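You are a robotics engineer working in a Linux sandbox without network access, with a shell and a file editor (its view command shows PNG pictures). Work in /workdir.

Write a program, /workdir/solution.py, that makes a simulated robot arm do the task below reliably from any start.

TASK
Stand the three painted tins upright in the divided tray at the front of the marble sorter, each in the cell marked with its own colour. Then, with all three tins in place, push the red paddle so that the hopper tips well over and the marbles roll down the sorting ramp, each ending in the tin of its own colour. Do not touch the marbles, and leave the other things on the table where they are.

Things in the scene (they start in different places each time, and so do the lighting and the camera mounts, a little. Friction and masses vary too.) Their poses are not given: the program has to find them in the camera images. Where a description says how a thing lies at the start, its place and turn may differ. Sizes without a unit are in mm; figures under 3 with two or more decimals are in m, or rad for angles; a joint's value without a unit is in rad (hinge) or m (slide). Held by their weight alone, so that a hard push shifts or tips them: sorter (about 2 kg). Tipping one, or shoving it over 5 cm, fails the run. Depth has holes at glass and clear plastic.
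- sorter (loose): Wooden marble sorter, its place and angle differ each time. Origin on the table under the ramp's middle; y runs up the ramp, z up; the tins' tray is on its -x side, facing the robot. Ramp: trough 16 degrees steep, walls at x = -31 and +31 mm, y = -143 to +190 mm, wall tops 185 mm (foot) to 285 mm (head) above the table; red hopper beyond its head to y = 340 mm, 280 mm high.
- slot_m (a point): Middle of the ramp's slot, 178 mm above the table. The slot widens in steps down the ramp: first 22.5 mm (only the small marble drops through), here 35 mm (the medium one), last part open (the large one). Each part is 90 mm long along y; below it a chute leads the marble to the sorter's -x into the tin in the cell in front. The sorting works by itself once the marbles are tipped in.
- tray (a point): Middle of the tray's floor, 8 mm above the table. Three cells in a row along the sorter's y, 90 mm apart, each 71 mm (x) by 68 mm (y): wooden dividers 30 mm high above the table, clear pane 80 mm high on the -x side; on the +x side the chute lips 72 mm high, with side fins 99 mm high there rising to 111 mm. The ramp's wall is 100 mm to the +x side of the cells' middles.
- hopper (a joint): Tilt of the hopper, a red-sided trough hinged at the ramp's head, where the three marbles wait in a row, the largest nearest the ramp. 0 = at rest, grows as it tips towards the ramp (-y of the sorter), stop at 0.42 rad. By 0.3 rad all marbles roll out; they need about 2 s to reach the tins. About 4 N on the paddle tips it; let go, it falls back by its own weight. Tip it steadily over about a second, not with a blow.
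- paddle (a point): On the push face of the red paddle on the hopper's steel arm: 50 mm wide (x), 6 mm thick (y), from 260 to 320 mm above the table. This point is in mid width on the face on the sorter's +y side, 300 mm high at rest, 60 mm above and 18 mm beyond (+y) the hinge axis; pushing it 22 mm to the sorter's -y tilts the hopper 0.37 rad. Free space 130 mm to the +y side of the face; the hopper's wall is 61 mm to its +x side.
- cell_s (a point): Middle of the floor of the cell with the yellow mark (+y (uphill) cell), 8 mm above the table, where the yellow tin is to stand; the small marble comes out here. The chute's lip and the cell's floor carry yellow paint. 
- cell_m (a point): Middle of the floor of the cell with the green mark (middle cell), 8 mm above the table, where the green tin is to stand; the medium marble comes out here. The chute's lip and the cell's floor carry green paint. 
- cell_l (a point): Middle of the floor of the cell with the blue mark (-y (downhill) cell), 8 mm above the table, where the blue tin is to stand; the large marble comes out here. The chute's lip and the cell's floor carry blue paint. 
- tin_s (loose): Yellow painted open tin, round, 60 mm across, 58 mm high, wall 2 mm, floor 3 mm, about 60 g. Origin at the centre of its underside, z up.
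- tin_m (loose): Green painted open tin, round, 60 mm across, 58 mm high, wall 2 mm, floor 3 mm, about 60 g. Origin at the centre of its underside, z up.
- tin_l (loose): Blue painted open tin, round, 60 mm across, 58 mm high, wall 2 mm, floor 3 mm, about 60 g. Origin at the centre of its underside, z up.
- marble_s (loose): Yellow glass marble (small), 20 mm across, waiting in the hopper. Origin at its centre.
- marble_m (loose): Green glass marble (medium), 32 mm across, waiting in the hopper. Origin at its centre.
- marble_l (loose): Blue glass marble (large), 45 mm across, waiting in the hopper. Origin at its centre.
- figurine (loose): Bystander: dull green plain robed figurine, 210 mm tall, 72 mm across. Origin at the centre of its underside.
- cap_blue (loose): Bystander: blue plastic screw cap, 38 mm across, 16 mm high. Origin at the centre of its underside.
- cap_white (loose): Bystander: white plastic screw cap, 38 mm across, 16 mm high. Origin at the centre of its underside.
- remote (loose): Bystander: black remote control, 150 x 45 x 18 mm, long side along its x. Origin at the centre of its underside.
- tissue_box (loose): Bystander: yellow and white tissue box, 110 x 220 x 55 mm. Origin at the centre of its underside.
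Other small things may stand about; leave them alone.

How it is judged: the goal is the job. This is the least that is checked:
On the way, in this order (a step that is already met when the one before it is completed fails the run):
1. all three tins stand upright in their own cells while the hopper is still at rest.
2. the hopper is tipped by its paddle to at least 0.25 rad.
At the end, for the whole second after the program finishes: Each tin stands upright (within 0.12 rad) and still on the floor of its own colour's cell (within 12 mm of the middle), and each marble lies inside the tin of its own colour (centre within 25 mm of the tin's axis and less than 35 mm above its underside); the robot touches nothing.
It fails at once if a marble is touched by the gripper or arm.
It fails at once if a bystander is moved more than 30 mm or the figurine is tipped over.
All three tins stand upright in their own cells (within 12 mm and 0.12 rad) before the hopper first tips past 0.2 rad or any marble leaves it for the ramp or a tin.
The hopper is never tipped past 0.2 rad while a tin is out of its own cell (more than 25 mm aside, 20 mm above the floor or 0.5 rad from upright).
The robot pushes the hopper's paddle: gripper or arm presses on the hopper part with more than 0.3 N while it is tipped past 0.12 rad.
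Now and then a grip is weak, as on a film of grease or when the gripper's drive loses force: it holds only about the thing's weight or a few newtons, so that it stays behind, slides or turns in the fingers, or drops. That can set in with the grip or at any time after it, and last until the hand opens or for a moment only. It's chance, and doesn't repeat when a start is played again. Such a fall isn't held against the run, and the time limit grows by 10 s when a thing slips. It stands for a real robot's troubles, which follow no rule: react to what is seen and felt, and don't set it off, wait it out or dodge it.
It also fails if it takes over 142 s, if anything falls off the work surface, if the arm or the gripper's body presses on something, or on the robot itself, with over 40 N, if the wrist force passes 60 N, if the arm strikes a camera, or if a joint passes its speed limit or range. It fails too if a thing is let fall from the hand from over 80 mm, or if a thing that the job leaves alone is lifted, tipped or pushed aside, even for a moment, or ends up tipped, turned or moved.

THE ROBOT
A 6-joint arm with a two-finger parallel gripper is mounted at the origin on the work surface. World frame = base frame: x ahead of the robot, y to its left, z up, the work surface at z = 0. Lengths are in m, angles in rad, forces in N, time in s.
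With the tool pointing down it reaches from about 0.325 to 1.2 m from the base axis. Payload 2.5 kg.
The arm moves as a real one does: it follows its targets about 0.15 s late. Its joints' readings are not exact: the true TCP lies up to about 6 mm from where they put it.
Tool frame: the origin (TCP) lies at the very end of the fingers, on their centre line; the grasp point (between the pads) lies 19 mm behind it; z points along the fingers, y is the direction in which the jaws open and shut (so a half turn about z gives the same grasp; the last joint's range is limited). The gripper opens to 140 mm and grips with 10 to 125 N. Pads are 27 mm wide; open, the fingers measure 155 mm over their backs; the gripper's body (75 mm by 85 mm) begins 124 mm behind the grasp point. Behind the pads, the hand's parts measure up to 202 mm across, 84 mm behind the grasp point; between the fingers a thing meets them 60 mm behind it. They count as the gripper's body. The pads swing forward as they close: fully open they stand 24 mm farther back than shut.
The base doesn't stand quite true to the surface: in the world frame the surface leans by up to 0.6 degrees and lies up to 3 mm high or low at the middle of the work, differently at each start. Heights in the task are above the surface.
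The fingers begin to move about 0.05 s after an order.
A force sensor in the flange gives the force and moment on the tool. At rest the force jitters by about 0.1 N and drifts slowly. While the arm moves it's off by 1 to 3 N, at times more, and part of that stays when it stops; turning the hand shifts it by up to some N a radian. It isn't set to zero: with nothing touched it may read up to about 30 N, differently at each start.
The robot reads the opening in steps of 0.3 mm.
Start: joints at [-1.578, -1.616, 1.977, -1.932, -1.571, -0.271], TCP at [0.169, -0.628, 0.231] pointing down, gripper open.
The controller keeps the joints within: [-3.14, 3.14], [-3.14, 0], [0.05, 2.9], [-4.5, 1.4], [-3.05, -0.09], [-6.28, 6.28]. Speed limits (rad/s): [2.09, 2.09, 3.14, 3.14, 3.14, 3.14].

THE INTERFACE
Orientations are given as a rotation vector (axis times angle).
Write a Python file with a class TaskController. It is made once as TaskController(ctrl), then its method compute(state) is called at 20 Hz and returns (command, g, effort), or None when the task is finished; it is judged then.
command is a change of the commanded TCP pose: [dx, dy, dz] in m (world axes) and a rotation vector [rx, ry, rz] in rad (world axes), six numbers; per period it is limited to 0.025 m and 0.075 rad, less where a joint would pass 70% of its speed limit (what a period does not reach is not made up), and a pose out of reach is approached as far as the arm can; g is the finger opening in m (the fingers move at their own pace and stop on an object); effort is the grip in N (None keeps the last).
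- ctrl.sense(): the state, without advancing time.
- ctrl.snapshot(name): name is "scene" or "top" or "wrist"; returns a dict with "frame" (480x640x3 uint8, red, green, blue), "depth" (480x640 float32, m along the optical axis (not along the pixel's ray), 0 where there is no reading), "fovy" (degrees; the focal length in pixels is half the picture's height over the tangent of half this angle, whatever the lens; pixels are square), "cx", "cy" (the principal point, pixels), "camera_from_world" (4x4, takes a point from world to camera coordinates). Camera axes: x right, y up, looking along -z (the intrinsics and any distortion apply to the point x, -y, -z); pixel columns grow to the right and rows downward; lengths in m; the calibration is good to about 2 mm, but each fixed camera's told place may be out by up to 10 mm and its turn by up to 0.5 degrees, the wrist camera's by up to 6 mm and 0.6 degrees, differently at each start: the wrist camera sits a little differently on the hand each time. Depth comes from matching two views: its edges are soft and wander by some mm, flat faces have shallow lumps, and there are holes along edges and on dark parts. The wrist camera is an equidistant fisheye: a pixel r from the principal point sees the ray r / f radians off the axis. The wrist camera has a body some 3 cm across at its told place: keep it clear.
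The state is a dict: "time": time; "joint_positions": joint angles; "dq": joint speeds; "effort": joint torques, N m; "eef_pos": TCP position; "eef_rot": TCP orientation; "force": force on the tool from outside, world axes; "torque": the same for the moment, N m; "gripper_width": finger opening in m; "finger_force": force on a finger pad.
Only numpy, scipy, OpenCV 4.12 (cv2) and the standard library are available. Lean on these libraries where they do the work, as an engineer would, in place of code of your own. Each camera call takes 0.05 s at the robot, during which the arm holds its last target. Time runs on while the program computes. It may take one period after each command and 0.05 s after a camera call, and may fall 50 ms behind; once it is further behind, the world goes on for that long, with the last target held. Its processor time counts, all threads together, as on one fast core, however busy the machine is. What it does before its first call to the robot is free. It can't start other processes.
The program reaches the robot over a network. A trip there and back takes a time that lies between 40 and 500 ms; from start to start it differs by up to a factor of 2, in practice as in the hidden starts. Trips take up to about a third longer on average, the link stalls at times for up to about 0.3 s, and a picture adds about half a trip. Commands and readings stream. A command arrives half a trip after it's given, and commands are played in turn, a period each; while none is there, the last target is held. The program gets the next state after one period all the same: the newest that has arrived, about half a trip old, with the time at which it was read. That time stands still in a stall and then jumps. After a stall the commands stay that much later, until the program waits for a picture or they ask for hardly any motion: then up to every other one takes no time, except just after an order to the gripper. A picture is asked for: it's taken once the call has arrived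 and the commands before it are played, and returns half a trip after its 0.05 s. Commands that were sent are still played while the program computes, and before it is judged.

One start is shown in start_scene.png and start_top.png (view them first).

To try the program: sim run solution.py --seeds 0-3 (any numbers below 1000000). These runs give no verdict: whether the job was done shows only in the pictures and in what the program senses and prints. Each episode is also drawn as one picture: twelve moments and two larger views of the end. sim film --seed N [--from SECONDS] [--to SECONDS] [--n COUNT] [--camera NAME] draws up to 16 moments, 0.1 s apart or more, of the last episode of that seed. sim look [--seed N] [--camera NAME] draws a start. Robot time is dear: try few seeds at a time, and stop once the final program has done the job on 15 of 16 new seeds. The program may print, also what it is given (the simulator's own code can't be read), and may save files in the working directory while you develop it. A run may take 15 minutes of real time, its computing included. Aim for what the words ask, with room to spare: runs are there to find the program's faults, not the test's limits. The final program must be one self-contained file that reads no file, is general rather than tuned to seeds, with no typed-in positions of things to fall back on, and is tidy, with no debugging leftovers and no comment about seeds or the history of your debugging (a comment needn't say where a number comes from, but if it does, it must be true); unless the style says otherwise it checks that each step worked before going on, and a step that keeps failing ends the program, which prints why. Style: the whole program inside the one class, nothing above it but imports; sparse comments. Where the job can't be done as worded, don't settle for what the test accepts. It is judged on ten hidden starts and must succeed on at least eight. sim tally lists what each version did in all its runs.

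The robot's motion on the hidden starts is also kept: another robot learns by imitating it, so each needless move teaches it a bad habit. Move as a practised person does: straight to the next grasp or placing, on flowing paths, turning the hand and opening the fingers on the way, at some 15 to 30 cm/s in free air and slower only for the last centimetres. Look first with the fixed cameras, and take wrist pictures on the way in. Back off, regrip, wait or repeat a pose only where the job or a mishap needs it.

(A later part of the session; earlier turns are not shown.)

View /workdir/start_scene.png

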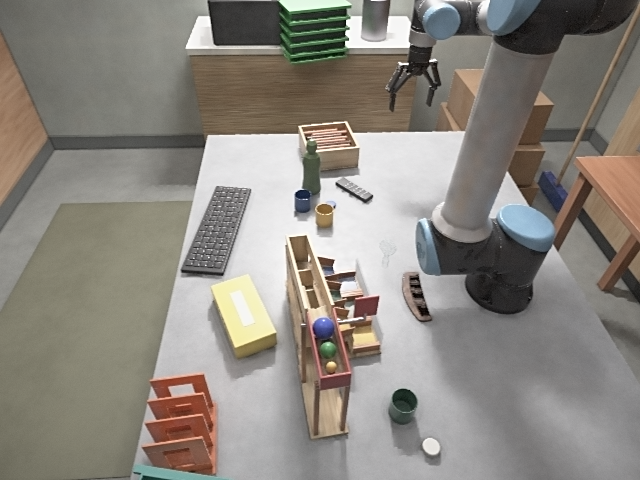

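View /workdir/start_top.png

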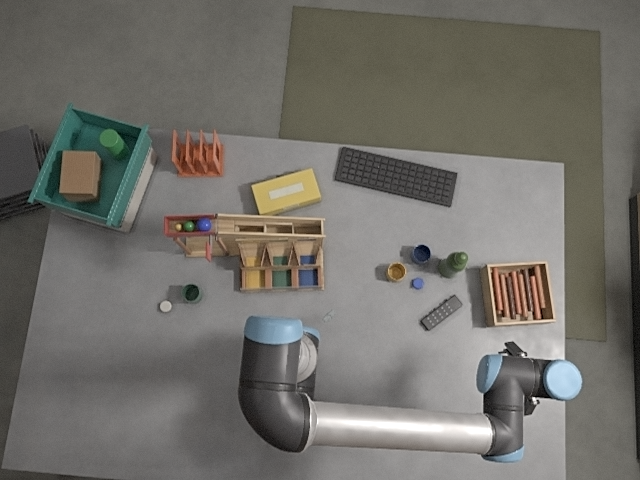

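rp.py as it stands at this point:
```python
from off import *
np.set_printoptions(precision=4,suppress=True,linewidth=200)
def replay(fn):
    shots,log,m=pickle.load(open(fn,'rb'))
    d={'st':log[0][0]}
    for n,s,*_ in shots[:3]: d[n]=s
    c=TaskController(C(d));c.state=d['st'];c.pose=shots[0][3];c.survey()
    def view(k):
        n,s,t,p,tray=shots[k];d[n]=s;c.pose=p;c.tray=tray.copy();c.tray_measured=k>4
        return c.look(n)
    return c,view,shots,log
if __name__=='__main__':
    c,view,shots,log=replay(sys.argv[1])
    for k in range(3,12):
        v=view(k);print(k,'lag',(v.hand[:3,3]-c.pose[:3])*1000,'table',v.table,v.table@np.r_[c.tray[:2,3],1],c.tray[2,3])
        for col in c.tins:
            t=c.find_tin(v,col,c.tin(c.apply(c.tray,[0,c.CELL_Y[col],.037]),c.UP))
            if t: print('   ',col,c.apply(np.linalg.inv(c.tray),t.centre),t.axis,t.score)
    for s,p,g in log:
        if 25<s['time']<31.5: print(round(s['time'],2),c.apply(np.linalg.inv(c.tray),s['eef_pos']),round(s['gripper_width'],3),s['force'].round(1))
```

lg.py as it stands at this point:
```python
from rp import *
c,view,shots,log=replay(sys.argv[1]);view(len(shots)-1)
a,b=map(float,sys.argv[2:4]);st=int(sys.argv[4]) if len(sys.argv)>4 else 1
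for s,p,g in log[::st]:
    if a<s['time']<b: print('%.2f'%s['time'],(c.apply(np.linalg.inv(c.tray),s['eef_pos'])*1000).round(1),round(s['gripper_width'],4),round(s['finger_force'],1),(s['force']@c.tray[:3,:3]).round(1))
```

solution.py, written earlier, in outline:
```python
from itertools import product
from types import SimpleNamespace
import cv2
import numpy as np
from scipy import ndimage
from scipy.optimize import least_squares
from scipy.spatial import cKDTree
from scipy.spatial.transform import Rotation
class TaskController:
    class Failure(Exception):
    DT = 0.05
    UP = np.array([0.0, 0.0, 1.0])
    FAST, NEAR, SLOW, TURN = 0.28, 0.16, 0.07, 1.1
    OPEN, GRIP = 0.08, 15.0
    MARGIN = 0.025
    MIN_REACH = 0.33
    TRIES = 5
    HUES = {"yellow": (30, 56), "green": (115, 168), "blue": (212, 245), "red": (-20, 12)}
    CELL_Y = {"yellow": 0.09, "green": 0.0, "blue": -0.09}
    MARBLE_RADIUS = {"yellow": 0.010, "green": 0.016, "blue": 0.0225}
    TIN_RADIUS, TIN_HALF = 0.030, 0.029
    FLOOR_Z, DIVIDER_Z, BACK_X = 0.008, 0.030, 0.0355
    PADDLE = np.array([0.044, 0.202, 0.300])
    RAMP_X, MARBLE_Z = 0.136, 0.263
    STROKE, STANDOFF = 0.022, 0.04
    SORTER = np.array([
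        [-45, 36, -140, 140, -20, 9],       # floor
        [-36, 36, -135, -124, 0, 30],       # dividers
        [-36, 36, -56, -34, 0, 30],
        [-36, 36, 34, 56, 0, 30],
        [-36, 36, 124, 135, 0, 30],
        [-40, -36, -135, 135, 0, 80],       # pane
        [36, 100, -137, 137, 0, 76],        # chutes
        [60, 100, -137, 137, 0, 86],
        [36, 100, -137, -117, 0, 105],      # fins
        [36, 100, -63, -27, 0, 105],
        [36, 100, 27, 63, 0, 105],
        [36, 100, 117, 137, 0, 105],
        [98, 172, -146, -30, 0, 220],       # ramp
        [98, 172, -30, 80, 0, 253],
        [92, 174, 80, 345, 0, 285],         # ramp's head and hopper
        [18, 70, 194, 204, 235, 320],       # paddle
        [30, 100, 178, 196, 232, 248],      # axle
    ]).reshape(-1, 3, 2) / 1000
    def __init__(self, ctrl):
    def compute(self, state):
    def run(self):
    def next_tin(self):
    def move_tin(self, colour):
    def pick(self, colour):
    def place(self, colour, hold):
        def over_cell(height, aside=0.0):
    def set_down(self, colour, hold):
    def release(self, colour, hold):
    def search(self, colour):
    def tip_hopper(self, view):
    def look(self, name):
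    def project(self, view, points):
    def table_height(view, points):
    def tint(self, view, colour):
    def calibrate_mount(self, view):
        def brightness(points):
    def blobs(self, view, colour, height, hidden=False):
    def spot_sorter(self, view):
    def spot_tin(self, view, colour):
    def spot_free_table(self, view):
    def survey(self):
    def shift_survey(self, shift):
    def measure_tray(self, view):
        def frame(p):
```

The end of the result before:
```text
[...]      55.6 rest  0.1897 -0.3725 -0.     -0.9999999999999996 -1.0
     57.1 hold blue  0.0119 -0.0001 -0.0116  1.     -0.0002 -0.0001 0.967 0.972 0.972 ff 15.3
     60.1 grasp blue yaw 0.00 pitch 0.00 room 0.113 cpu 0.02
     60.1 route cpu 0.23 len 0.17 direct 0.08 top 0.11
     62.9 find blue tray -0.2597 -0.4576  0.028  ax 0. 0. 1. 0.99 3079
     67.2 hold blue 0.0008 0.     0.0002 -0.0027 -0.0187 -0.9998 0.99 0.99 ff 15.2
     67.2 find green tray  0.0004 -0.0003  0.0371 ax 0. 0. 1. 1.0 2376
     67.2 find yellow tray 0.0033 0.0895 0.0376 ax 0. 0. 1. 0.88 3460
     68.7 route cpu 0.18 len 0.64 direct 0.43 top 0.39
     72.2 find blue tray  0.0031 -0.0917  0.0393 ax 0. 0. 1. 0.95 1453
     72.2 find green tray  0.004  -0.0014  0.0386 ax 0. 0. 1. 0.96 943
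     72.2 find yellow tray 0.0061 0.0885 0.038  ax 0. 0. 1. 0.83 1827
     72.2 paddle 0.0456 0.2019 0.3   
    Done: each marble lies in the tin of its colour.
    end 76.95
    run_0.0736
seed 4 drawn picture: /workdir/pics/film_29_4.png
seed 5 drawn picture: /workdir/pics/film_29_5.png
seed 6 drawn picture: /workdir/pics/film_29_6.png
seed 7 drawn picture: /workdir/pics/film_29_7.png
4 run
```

```bash
cd /workdir; cat > t5.py <<'E'
from rp import *
c,view,shots,log=replay('data/run_0.0736.pkl');view(len(shots)-1)
F=np.array([s['force'] for s,_,_ in log]);d=np.linalg.norm(F[6:]-F[:-6],axis=1);last=-99
for i in np.where(d>10)[0]:
    if i-last>30:
        print();last=i
        for s,p,g in log[i:i+24:2]: print('%.2f'%s['time'],(c.apply(np.linalg.inv(c.tray),s['eef_pos'])*1000).round(1),p[3:],round(s['gripper_width'],4),round(s['finger_force'],1),(s['force']@c.tray[:3,:3]).round(1))
c,view,shots,log=replay('data/run_0.0124.pkl');I=[]
for k,s in enumerate(shots):
    if 24<s[2]<36 and s[0]=='wrist':
        v=view(k);f=v.frame[...,::-1].copy();g=f.copy()
        m=v.solid&(c.tint(v,'yellow')>.08)&(v.points[...,2]<.15);m2=m.copy();m2[m]=c.sorter_distance(v.points[m])>.001
        g[m]=(255,0,0);g[m2]=(0,0,255);h=hcol(v.hsv[...,0],15,55,v.hsv[...,1]>.1);I.append(np.hstack([f,g,h])[60:360])
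cv2.imwrite('a.png',np.vstack(I))
E
python3 t5.py
```

View /workdir/a.png

```text

12.20 [  20.3 -179.1   27. ] [-1.7349  0.25  ] 0.0802 0.0 [ 2.8 -7.2  0.2]
12.29 [  20.3 -177.9   22.5] [-1.7349  0.25  ] 0.0802 0.0 [ 2.8 -7.2  0.4]
12.41 [  20.4 -177.5   20.4] [-1.7349  0.25  ] 0.0802 0.0 [ 1.9 -7.3  1.1]
12.50 [  20.4 -177.4   20. ] [-1.7349  0.25  ] 0.0602 15.9 [-3.3 -9.2 12.2]
12.61 [  20.7 -177.5   20.1] [-1.7349  0.25  ] 0.0602 15.6 [ 1.1 -6.5  6.7]
12.70 [  20.7 -177.5   20.1] [-1.7349  0.25  ] 0.0602 15.7 [ 0.6 -6.4  7. ]
12.79 [  20.6 -177.4   20.2] [-1.7349  0.25  ] 0.0602 15.4 [ 2.6 -6.9  1.4]
12.91 [  20.2 -177.2   23.7] [-1.7349  0.25  ] 0.0602 15.3 [ 2.1 -6.4 -1.1]
13.00 [  20.2 -177.    33.3] [-1.7349  0.25  ] 0.0602 15.3 [ 2.9 -7.1 -2.2]
13.09 [  20.4 -177.    50.3] [-1.7349  0.25  ] 0.0602 15.3 [ 1.6 -7.3 -0.7]
14.01 [  20.9 -176.3  139.8] [-1.7332  0.2492] 0.0595 21.2 [ 2.4 -7.2 -0.4]
14.11 [  20.9 -176.3  139.8] [-1.7235  0.2444] 0.0595 21.2 [ 2.5 -7.5 -0.7]

32.45 [-82.3 195.5  32.2] [-3.2241  0.    ] 0.0802 0.0 [ 0.2 -9.6  0.3]
32.54 [-82.3 195.4  30. ] [-3.2241  0.    ] 0.0802 0.0 [ -0.6 -10.    0.5]
32.65 [-82.2 195.5  29.2] [-3.2241  0.    ] 0.0791 0.0 [-0.1 -9.9  1.4]
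32.74 [-82.1 195.5  29. ] [-3.2241  0.    ] 0.0585 15.8 [ -4.2 -16.6  23. ]
32.86 [-81.9 195.5  29.2] [-3.2241  0.    ] 0.0585 15.2 [ -0.7 -10.5   5.3]
32.96 [-81.9 195.5  29.2] [-3.2241  0.    ] 0.0585 15.2 [ -0.5 -10.4   4.2]
33.06 [-82.2 195.5  29.7] [-3.2241  0.    ] 0.0581 15.2 [ -0.1 -10.3  -0.4]
33.16 [-82.4 195.4  34. ] [-3.2241  0.    ] 0.0581 15.2 [  0.2 -10.3  -1.2]
33.25 [-82.4 195.5  44.9] [-3.2241  0.    ] 0.0581 15.2 [  0.5 -10.6  -1.9]
33.36 [-81.8 195.5  66.8] [-3.2241  0.    ] 0.0581 15.2 [ 0.6 -9.8 -2.2]
33.45 [-79.9 193.9  88.5] [-3.2241  0.    ] 0.0581 15.2 [-0.2 -9.  -0.7]
33.55 [-74.4 187.1 109.2] [-3.2241  0.    ] 0.0674 0.0 [-0.1 -9.2  1.3]

40.77 [ 1.1 89.3 61.3] [-3.2224 -0.0006] 0.0574 21.9 [  0.1 -10.5  -0.4]
40.88 [ 1.1 89.3 51. ] [-3.2224 -0.0006] 0.0574 21.9 [ -0.3 -10.3  -0.1]
40.98 [ 1.  89.3 44.1] [-3.2224 -0.0006] 0.0574 21.9 [  0.5 -10.1  -0.4]
41.08 [ 1.7 89.2 40.6] [-3.2224 -0.0006] 0.0574 25.2 [-10.1 -12.2  39. ]
41.18 [ 3.2 89.3 40.3] [-3.2224 -0.0006] 0.0574 26.6 [-16.8 -11.9  55.2]
41.26 [ 3.6 89.3 40.3] [-3.2224 -0.0006] 0.0574 26.5 [-15.9 -11.6  55.1]
41.38 [ 2.2 89.3 38.9] [-3.2224 -0.0006] 0.0695 0.0 [ -0.6 -10.5   0.8]
41.48 [ 1.3 89.3 37.9] [-3.2224 -0.0006] 0.0802 0.0 [  0.3 -10.3   1.3]
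41.58 [ 1.1 89.3 38.3] [-3.2224 -0.0006] 0.0802 0.0 [ -0.2 -10.3   0.3]
41.68 [ 0.9 89.3 42.8] [-3.2224 -0.0005] 0.0802 0.0 [  0.6 -10.6  -1.5]
41.77 [ 0.9 89.4 52.4] [-3.2224 -0.0005] 0.0802 0.0 [  0.6 -10.6  -1.7]
41.88 [ 1.4 89.1 73.6] [-3.2224 -0.0005] 0.0802 0.0 [ 0.1 -9.9 -1.2]

59.67 [-278.1 -432.6   32.1] [-4.2224 -1.    ] 0.0602 15.3 [ -1.9 -10.4  -1.5]
59.77 [-278.1 -432.6   27.7] [-4.2224 -1.    ] 0.0602 15.3 [ -1.6 -11.   -1.9]
59.88 [-278.2 -432.7   26.1] [-4.2224 -1.    ] 0.0602 15.7 [ -1.1 -12.2   7.6]
59.98 [-278.1 -432.8   25.9] [-4.2224 -1.    ] 0.0602 15.8 [  0.2 -11.9  10.3]
60.08 [-278.1 -432.8   25.6] [-4.2224 -1.    ] 0.0722 0.0 [ -1.4 -11.2  -0.7]
60.37 [-278.1 -432.7   25.4] [-4.2224 -1.    ] 0.0802 0.0 [ -2.  -11.   -0.5]
60.48 [-278.1 -432.7   25.4] [-4.2224 -1.    ] 0.0802 0.0 [ -2.  -11.   -0.6]
60.57 [-278.1 -432.7   25.5] [-4.2224 -1.    ] 0.0802 0.0 [ -1.4 -11.5  -0.6]
60.66 [-278.1 -432.7   25.5] [-4.2218 -0.9994] 0.0802 0.0 [ -1.6 -11.2  -0.3]
60.77 [-277.7 -433.2   25.9] [-4.211  -0.9885] 0.0802 0.0 [ -2.  -10.3  -0.9]
60.88 [-275.1 -437.2   29.1] [-4.1742 -0.9517] 0.0802 0.0 [-2.9 -8.9 -2.3]
60.98 [-269.3 -446.3   36.1] [-4.1101 -0.8877] 0.0802 0.0 [ -3.3 -10.   -2.4]
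```

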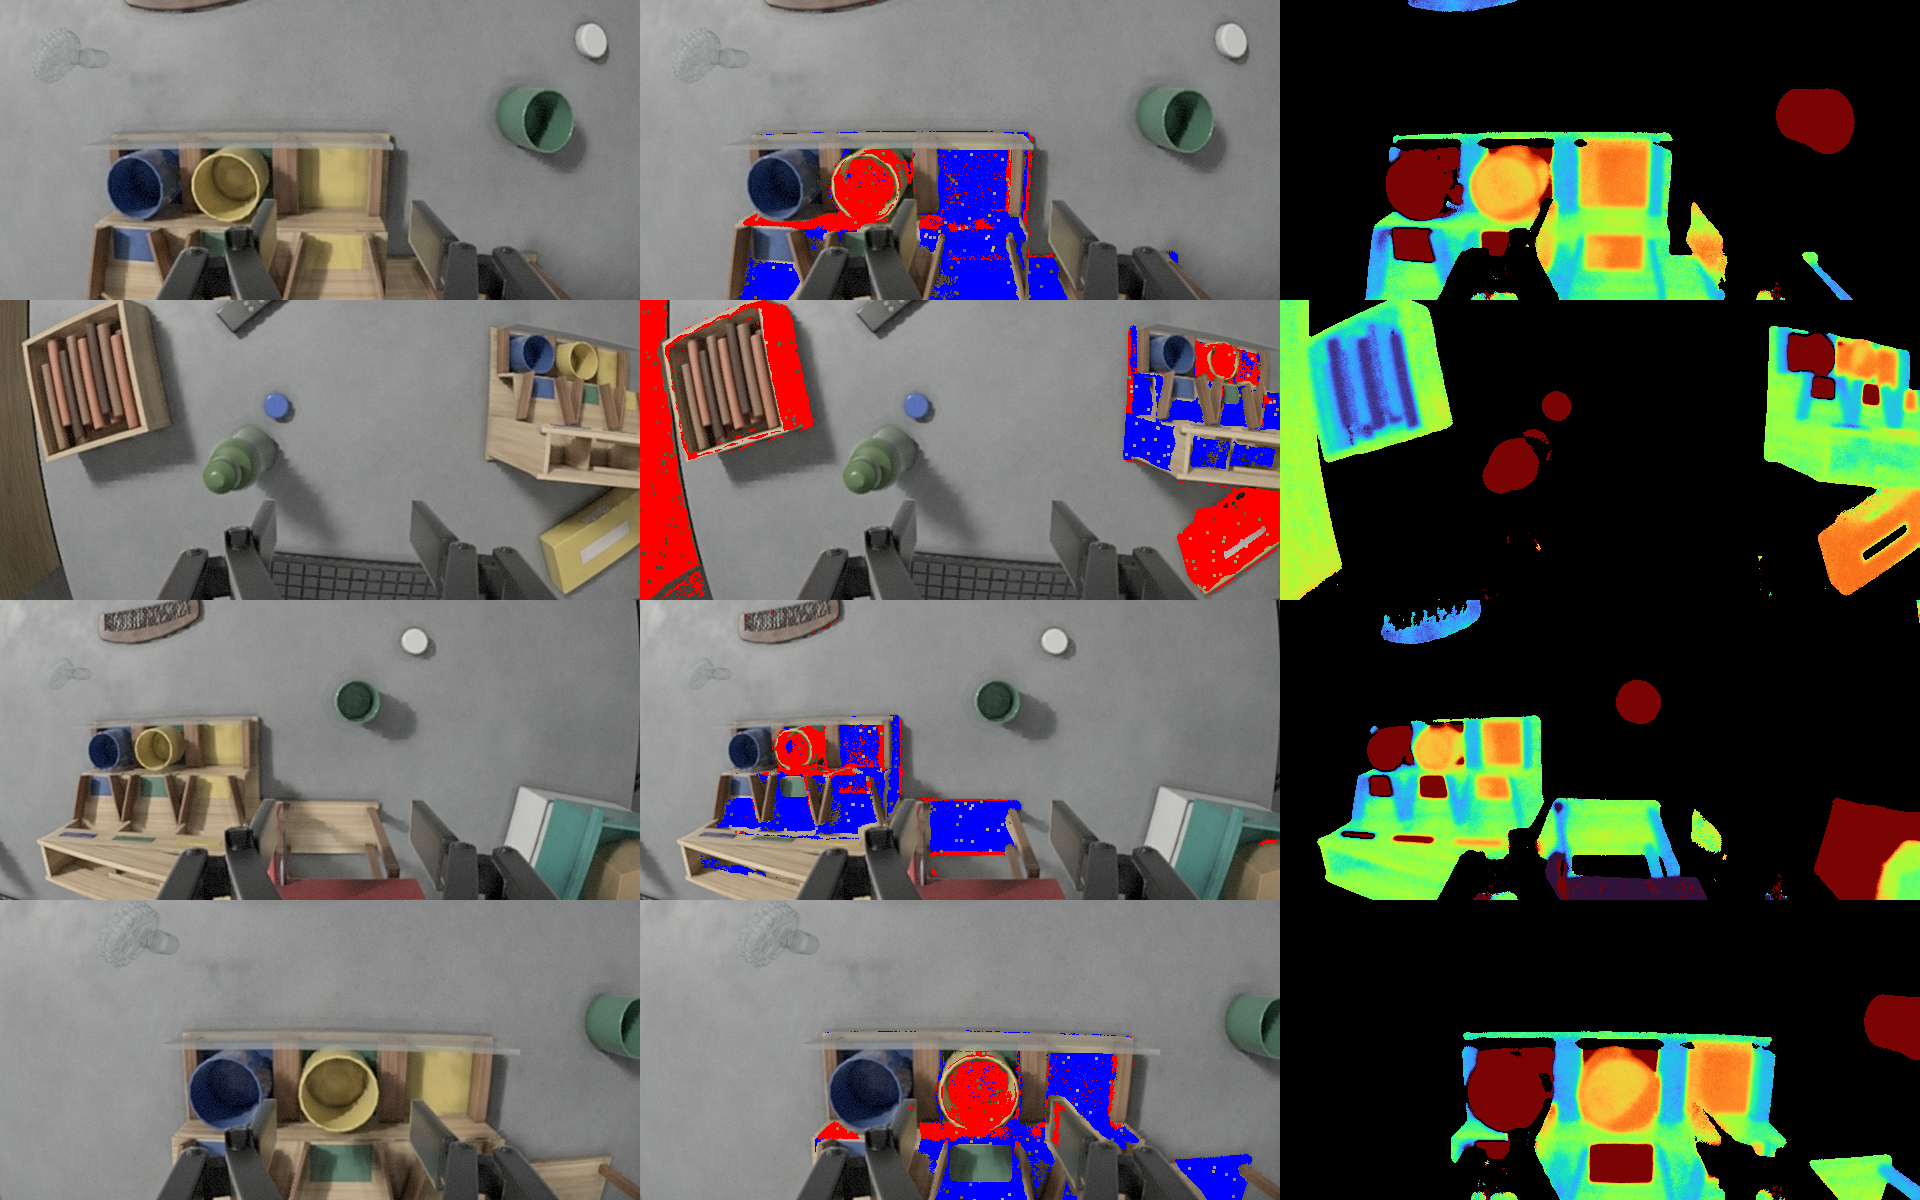

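```bash
cd /workdir; python3 lg.py data/run_0.0736.pkl 37.3 41.2; python3 lg.py data/run_0.0124.pkl 44.7 46.2; cat > fuse.py <<'E'
import numpy as np
from solution import TaskController as B
E
cat solution.py > fuse.py; cat >> fuse.py <<'E'


_B=TaskController
class TaskController(_B):
    GRIP=10.0
    def move_tin(s,c):
        s.tries[c]+=1
        hold=yield from s.pick(c)
        p=s.pose.copy()
        yield from s.follow(s.spline([p+[0,0,.02,0,0]],[.1]))
        yield from s.wait(.6)
        f0=s.state['force'].copy();L=[]
        def g():
            L.append((round(1000*(s.state['eef_pos'][2]-p[2]),1),round(s.state['finger_force'],1),round((s.state['force']-f0)[2],1)));return False
        yield from s.follow(s.spline([p-[0,0,.012,0,0]],[.07]),g)
        yield from s.follow([s.pose]*14,g)
        print(' '.join('%s/%s/%s'%l for l in L[8:]))
        raise s.Failure('test')
E
sim run fuse.py --seeds 7-9
```

```text
37.36 [-84.9 199.3  53.5] 0.0802 0.0 [ 0.8 -9.6  1.1]
37.41 [-85.  199.2  47.1] 0.0802 0.0 [ 0.  -9.9  0.4]
37.46 [-85.  199.2  41.8] 0.0802 0.0 [ -0.6 -10.   -0.2]
37.51 [-85.1 199.1  37.4] 0.0802 0.0 [-0.1 -9.7 -0.3]
37.55 [-85.2 199.   34.5] 0.0802 0.0 [  0.3 -10.1  -0.3]
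37.61 [-85.3 199.   31.8] 0.0802 0.0 [  0.3 -10.9   0.1]
37.66 [-85.3 199.   30.5] 0.0802 0.0 [ -0.  -10.5   0.3]
37.70 [-85.2 199.   29.8] 0.0802 0.0 [  0.1 -10.3   0.3]
37.76 [-85.2 199.   29.3] 0.0802 0.0 [  0.6 -10.    0.4]
37.80 [-85.2 199.   29.1] 0.0791 0.0 [ 0.2 -9.7  0.6]
37.85 [-85.1 199.   29. ] 0.0681 0.0 [  0.1 -10.2   0.4]
37.90 [-85.  199.1  29. ] 0.0588 14.6 [  0.8 -10.6   6.9]
37.95 [-84.9 199.1  29.1] 0.0588 15.1 [ -0.3 -10.    3.9]
38.00 [-84.9 199.1  29.1] 0.0588 15.1 [ -0.6 -10.3   4.2]
38.03 [-84.9 199.1  29.1] 0.0588 15.1 [ -0.6 -10.5   4.4]
38.11 [-84.9 199.1  29.1] 0.0588 15.1 [ -0.2 -10.    3.9]
38.15 [-84.9 199.1  29.2] 0.0588 15.1 [ 0.5 -9.4  0.4]
38.21 [-85.2 199.   29.6] 0.0588 15.2 [ 0.  -9.8 -1.1]
38.24 [-85.3 199.   30.4] 0.0588 15.2 [ 0.3 -9.9 -1. ]
38.30 [-85.4 199.   33.3] 0.0588 15.2 [-0.2 -9.5 -1.4]
38.34 [-85.4 199.   37. ] 0.0588 15.2 [ -0.5 -10.5  -2.2]
38.40 [-85.4 199.1  44.8] 0.0588 15.2 [  0.7 -10.   -2.1]
38.46 [-85.2 199.1  55.7] 0.0588 15.2 [  0.3 -10.5  -1.6]
38.51 [-84.8 199.2  66.9] 0.0588 15.2 [-0.1 -9.8 -1.9]
38.56 [-84.2 198.9  79.3] 0.0588 15.2 [ 0.3 -9.6 -1.1]
38.59 [-83.7 198.4  87.8] 0.0588 15.2 [-0.3 -9.7 -0.6]
38.66 [-81.6 196.2 104.8] 0.0588 15.2 [ 0.6 -9.   0.3]
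38.70 [-79.7 193.8 115.2] 0.0588 15.2 [-0.4 -9.6  1. ]
38.76 [-76.  189.  128.9] 0.0588 15.2 [ 0.  -9.5  1.4]
38.81 [-71.8 183.5 139.3] 0.0588 15.2 [-0.9 -9.9  0.7]
38.86 [-66.8 176.8 148.1] 0.0588 15.2 [-0.9 -8.5  1.5]
38.89 [-63.  171.7 152.7] 0.0588 15.2 [-1.1 -8.3  1. ]
38.94 [-56.8 163.2 157.8] 0.0588 15.2 [-1.7 -9.1  0.1]
38.99 [-50.  153.9 160.6] 0.0588 15.2 [-0.7 -9.7  1.9]
39.06 [-40.4 140.6 161.3] 0.0588 15.2 [ 0.8 -9.5  0.9]
39.10 [-34.3 132.  160.6] 0.0588 15.2 [ 0.3 -9.3  0.9]
39.14 [-28.4 123.7 159.3] 0.0588 15.2 [ 0.5 -9.4  1. ]
39.67 [ -4.4  89.3 151.7] 0.0574 21.9 [-0.6 -9.8  0.5]
39.73 [ -4.4  89.3 151.7] 0.0574 21.9 [-0.3 -9.9  0.2]
39.78 [ -4.4  89.3 151.7] 0.0574 21.9 [ -0.5 -10.    0.5]
39.83 [ -4.4  89.3 151.7] 0.0574 21.9 [ -0.3 -10.    0.6]
39.87 [ -4.4  89.2 151.7] 0.0574 21.9 [ -0.6 -10.    0.4]
39.92 [ -4.4  89.2 151.7] 0.0574 21.9 [-0.4 -9.7  0.5]
39.98 [ -4.4  89.3 151.7] 0.0574 21.9 [ -0.7 -10.    0.7]
40.02 [ -4.3  89.3 151.6] 0.0574 21.9 [-0.7 -9.9  1. ]
40.08 [ -3.8  89.3 150.9] 0.0574 21.9 [ -0.5 -10.    1.6]
40.12 [ -3.   89.4 149.1] 0.0574 21.9 [ 0.1 -9.8  1.1]
40.16 [ -2.3  89.4 147.1] 0.0574 21.9 [-0.3 -9.7  1.6]
40.23 [ -0.8  89.4 141.1] 0.0574 21.9 [ 0.3 -9.7  1.6]
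40.28 [  0.2  89.5 133.8] 0.0574 21.9 [ -0.2 -10.    1. ]
40.33 [  0.7  89.5 126.7] 0.0574 21.9 [  0.3 -11.2   1.1]
40.38 [  1.   89.5 120.4] 0.0574 21.9 [  0.9 -11.2   0.7]
40.42 [  1.2  89.5 114. ] 0.0574 21.9 [ -0.6 -11.8   0.1]
40.48 [  1.3  89.4 103.4] 0.0574 21.9 [  0.6 -10.5   0.6]
40.52 [ 1.3 89.4 96.8] 0.0574 21.9 [  0.3 -10.8  -0. ]
40.58 [ 1.3 89.4 87.7] 0.0574 21.9 [ -0.3 -10.1  -0.6]
40.62 [ 1.3 89.4 81.5] 0.0574 21.9 [ -0.2 -10.3   0.8]
40.67 [ 1.3 89.4 74.2] 0.0574 21.9 [ -0.2 -10.7   0.4]
40.73 [ 1.2 89.3 66.3] 0.0574 21.9 [ -0.1 -10.5  -0.3]
40.77 [ 1.1 89.3 61.3] 0.0574 21.9 [  0.1 -10.5  -0.4]
40.83 [ 1.1 89.3 55.4] 0.0574 21.9 [  0.5 -10.2  -0.6]
40.88 [ 1.1 89.3 51. ] 0.0574 21.9 [ -0.3 -10.3  -0.1]
40.93 [ 1.1 89.3 47.2] 0.0574 21.9 [  0.5 -10.1  -0. ]
40.98 [ 1.  89.3 44.1] 0.0574 21.9 [  0.5 -10.1  -0.4]
41.02 [ 1.  89.3 42. ] 0.0574 21.9 [  0.6 -10.2  -0.9]
41.08 [ 1.7 89.2 40.6] 0.0574 25.2 [-10.1 -12.2  39. ]
41.12 [ 2.6 89.2 40.4] 0.0574 26.0 [-13.8 -11.9  48.7]
41.18 [ 3.2 89.3 40.3] 0.0574 26.6 [-16.8 -11.9  55.2]
44.71 [-66.  284.4  31.4] 0.0802 0.0 [  7.7 -10.   -1.7]
44.78 [-65.9 284.4  30.2] 0.0802 0.0 [  7.1 -10.6  -1.2]
44.84 [-65.9 284.4  29.9] 0.0802 0.0 [  7.1 -10.2  -0.8]
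44.89 [-65.8 284.4  29.7] 0.0777 0.0 [  6.9 -10.4  -1.2]
44.95 [-65.8 284.4  29.6] 0.064 0.0 [  6.9 -10.2  -1.1]
44.99 [-65.6 284.5  29.8] 0.0592 15.0 [ 6.7 -9.6  1.1]
45.04 [-65.6 284.6  29.8] 0.0592 15.2 [  6.  -10.    2.4]
45.09 [-65.6 284.5  29.8] 0.0592 15.2 [  6.  -10.1   2.6]
45.14 [-65.6 284.5  29.8] 0.0592 15.2 [  5.9 -10.3   2.8]
45.20 [-65.6 284.5  29.8] 0.0592 15.1 [ 6.4 -9.9  1.7]
45.24 [-65.6 284.5  29.9] 0.0592 15.2 [ 6.9 -9.7 -1.8]
45.30 [-65.9 284.4  30.4] 0.0578 19.1 [ 6.8 -9.9 -3. ]
45.33 [-66.  284.4  31.3] 0.0578 19.2 [  6.3 -10.1  -3.1]
45.38 [-66.1 284.3  33.4] 0.0581 8.2 [  7.5 -10.4  -2.8]
45.45 [-66.2 284.3  40.6] 0.0581 6.5 [  7.1 -10.   -4.8]
45.49 [-66.3 284.4  46.9] 0.0581 6.0 [ 8.3 -9.9 -3.4]
45.54 [-66.2 284.4  56.3] 0.0581 4.9 [ 6.5 -9.7 -3.5]
45.59 [-66.2 284.4  67.5] 0.0554 0.0 [ 7.2 -9.5 -2.8]
45.62 [-66.2 284.2  75.4] 0.0423 0.0 [ 6.8 -9.2 -2.1]
45.69 [-66.8 282.4  91.2] 0.0151 0.0 [ 6.9 -9.7 -1.9]
45.74 [-68.  279.4 101.8] 0.001 0.0 [ 8.  -9.7  0. ]
45.79 [-70.  274.3 110.7] 0.0 0.0 [ 7.6 -8.4 -1.2]
45.84 [-73.  267.  117.5] 0.0 0.0 [ 8.3 -7.7  0.9]
45.89 [-76.9 257.7 122.3] 0.0 0.0 [ 7.9 -8.3  1. ]
45.91 [-78.3 254.3 123.6] 0.0 0.0 [ 6.9 -8.8  0.5]
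45.99 [-85.8 235.2 128. ] 0.0 0.0 [ 7.4 -8.9 -1. ]
46.01 [-87.2 231.2 128.6] 0.0 0.0 [ 7.5 -9.2 -1.8]
46.10 [-93.5 208.3 131.2] 0.0 0.0 [ 5.8 -7.8 -0.8]
46.15 [-94.8 195.8 132.4] 0.0 0.0 [ 5.6 -8.9 -1. ]
seed 7: ran (9.69 s, 0.21 s of it while the program computed)
  peaks (forces smoothed over 0.04 s; joint_speed as a share of its limit): {'wrist_N': 17.71, 'joint_speed': 0.49}
  printed:
    19.9/10.9/-0.3 19.8/10.9/-0.0 18.9/10.9/0.3 18.0/10.9/0.3 15.8/10.9/0.5 12.6/10.9/0.1 9.5/10.9/0.5 6.2/10.9/-0.3 2.8/10.9/-0.3 -0.5/12.3/22.4 -2.9/9.5/19.4 -5.5/8.1/16.2 -7.7/8.1/16.5 -9.1/8.1/15.9 -9.8/8.1/16.4 -10.5/8.2/16.7 -10.6/8.2/17.0 -10.8/8.2/17.3 -10.8/8.4/18.4 -10.8/8.4/18.3 -10.8/8.4/18.1 -10.9/8.4/18.1
    Stopped: test
seed 8: ran (10.07 s, 0.27 s of it while the program computed)
  peaks (forces smoothed over 0.04 s; joint_speed as a share of its limit): {'wrist_N': 30.48, 'joint_speed': 0.51}
  printed:
    19.9/10.4/0.1 19.8/10.4/0.3 19.5/10.4/0.7 18.5/10.4/2.3 16.8/10.4/2.0 14.5/10.4/2.2 11.6/10.4/1.5 9.5/10.4/1.6 5.1/10.4/2.1 1.7/10.4/1.6 -1.4/11.9/25.3 -3.5/12.2/25.0 -6.3/12.8/25.7 -8.1/13.2/27.1 -9.2/13.5/27.5 -9.9/13.6/28.3 -10.3/13.7/28.0 -10.5/13.8/28.4 -10.6/14.0/31.4 -10.6/13.8/28.7 -10.6/14.0/31.2 -10.6/14.0/31.8
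    Stopped: test
seed 9: ran (10.12 s, 0.23 s of it while the program computed)
  peaks (forces smoothed over 0.04 s; joint_speed as a share of its limit): {'wrist_N': 20.73, 'joint_speed': 0.45}
  printed:
    20.0/10.2/0.1 19.8/10.2/0.2 19.2/10.2/0.6 17.8/10.2/1.5 16.2/10.2/1.4 13.2/10.2/1.4 10.6/10.2/1.6 7.4/10.2/1.3 4.0/10.2/0.5 0.6/10.2/0.2 -1.8/11.2/21.7 -4.6/10.7/21.2 -7.1/10.4/20.2 -8.5/10.3/20.4 -9.5/10.1/20.0 -10.0/10.0/20.1 -10.4/10.0/20.1 -10.6/9.9/20.0 -10.6/10.1/22.0 -10.6/10.1/22.6 -10.6/10.0/21.1 -10.7/10.0/21.8
    Stopped: test
seed 7 drawn, picture: /workdir/pics/film_32_7.png
seed 8 drawn, picture: /workdir/pics/film_32_8.png
seed 9 drawn, picture: /workdir/pics/film_32_9.png
3 run
```

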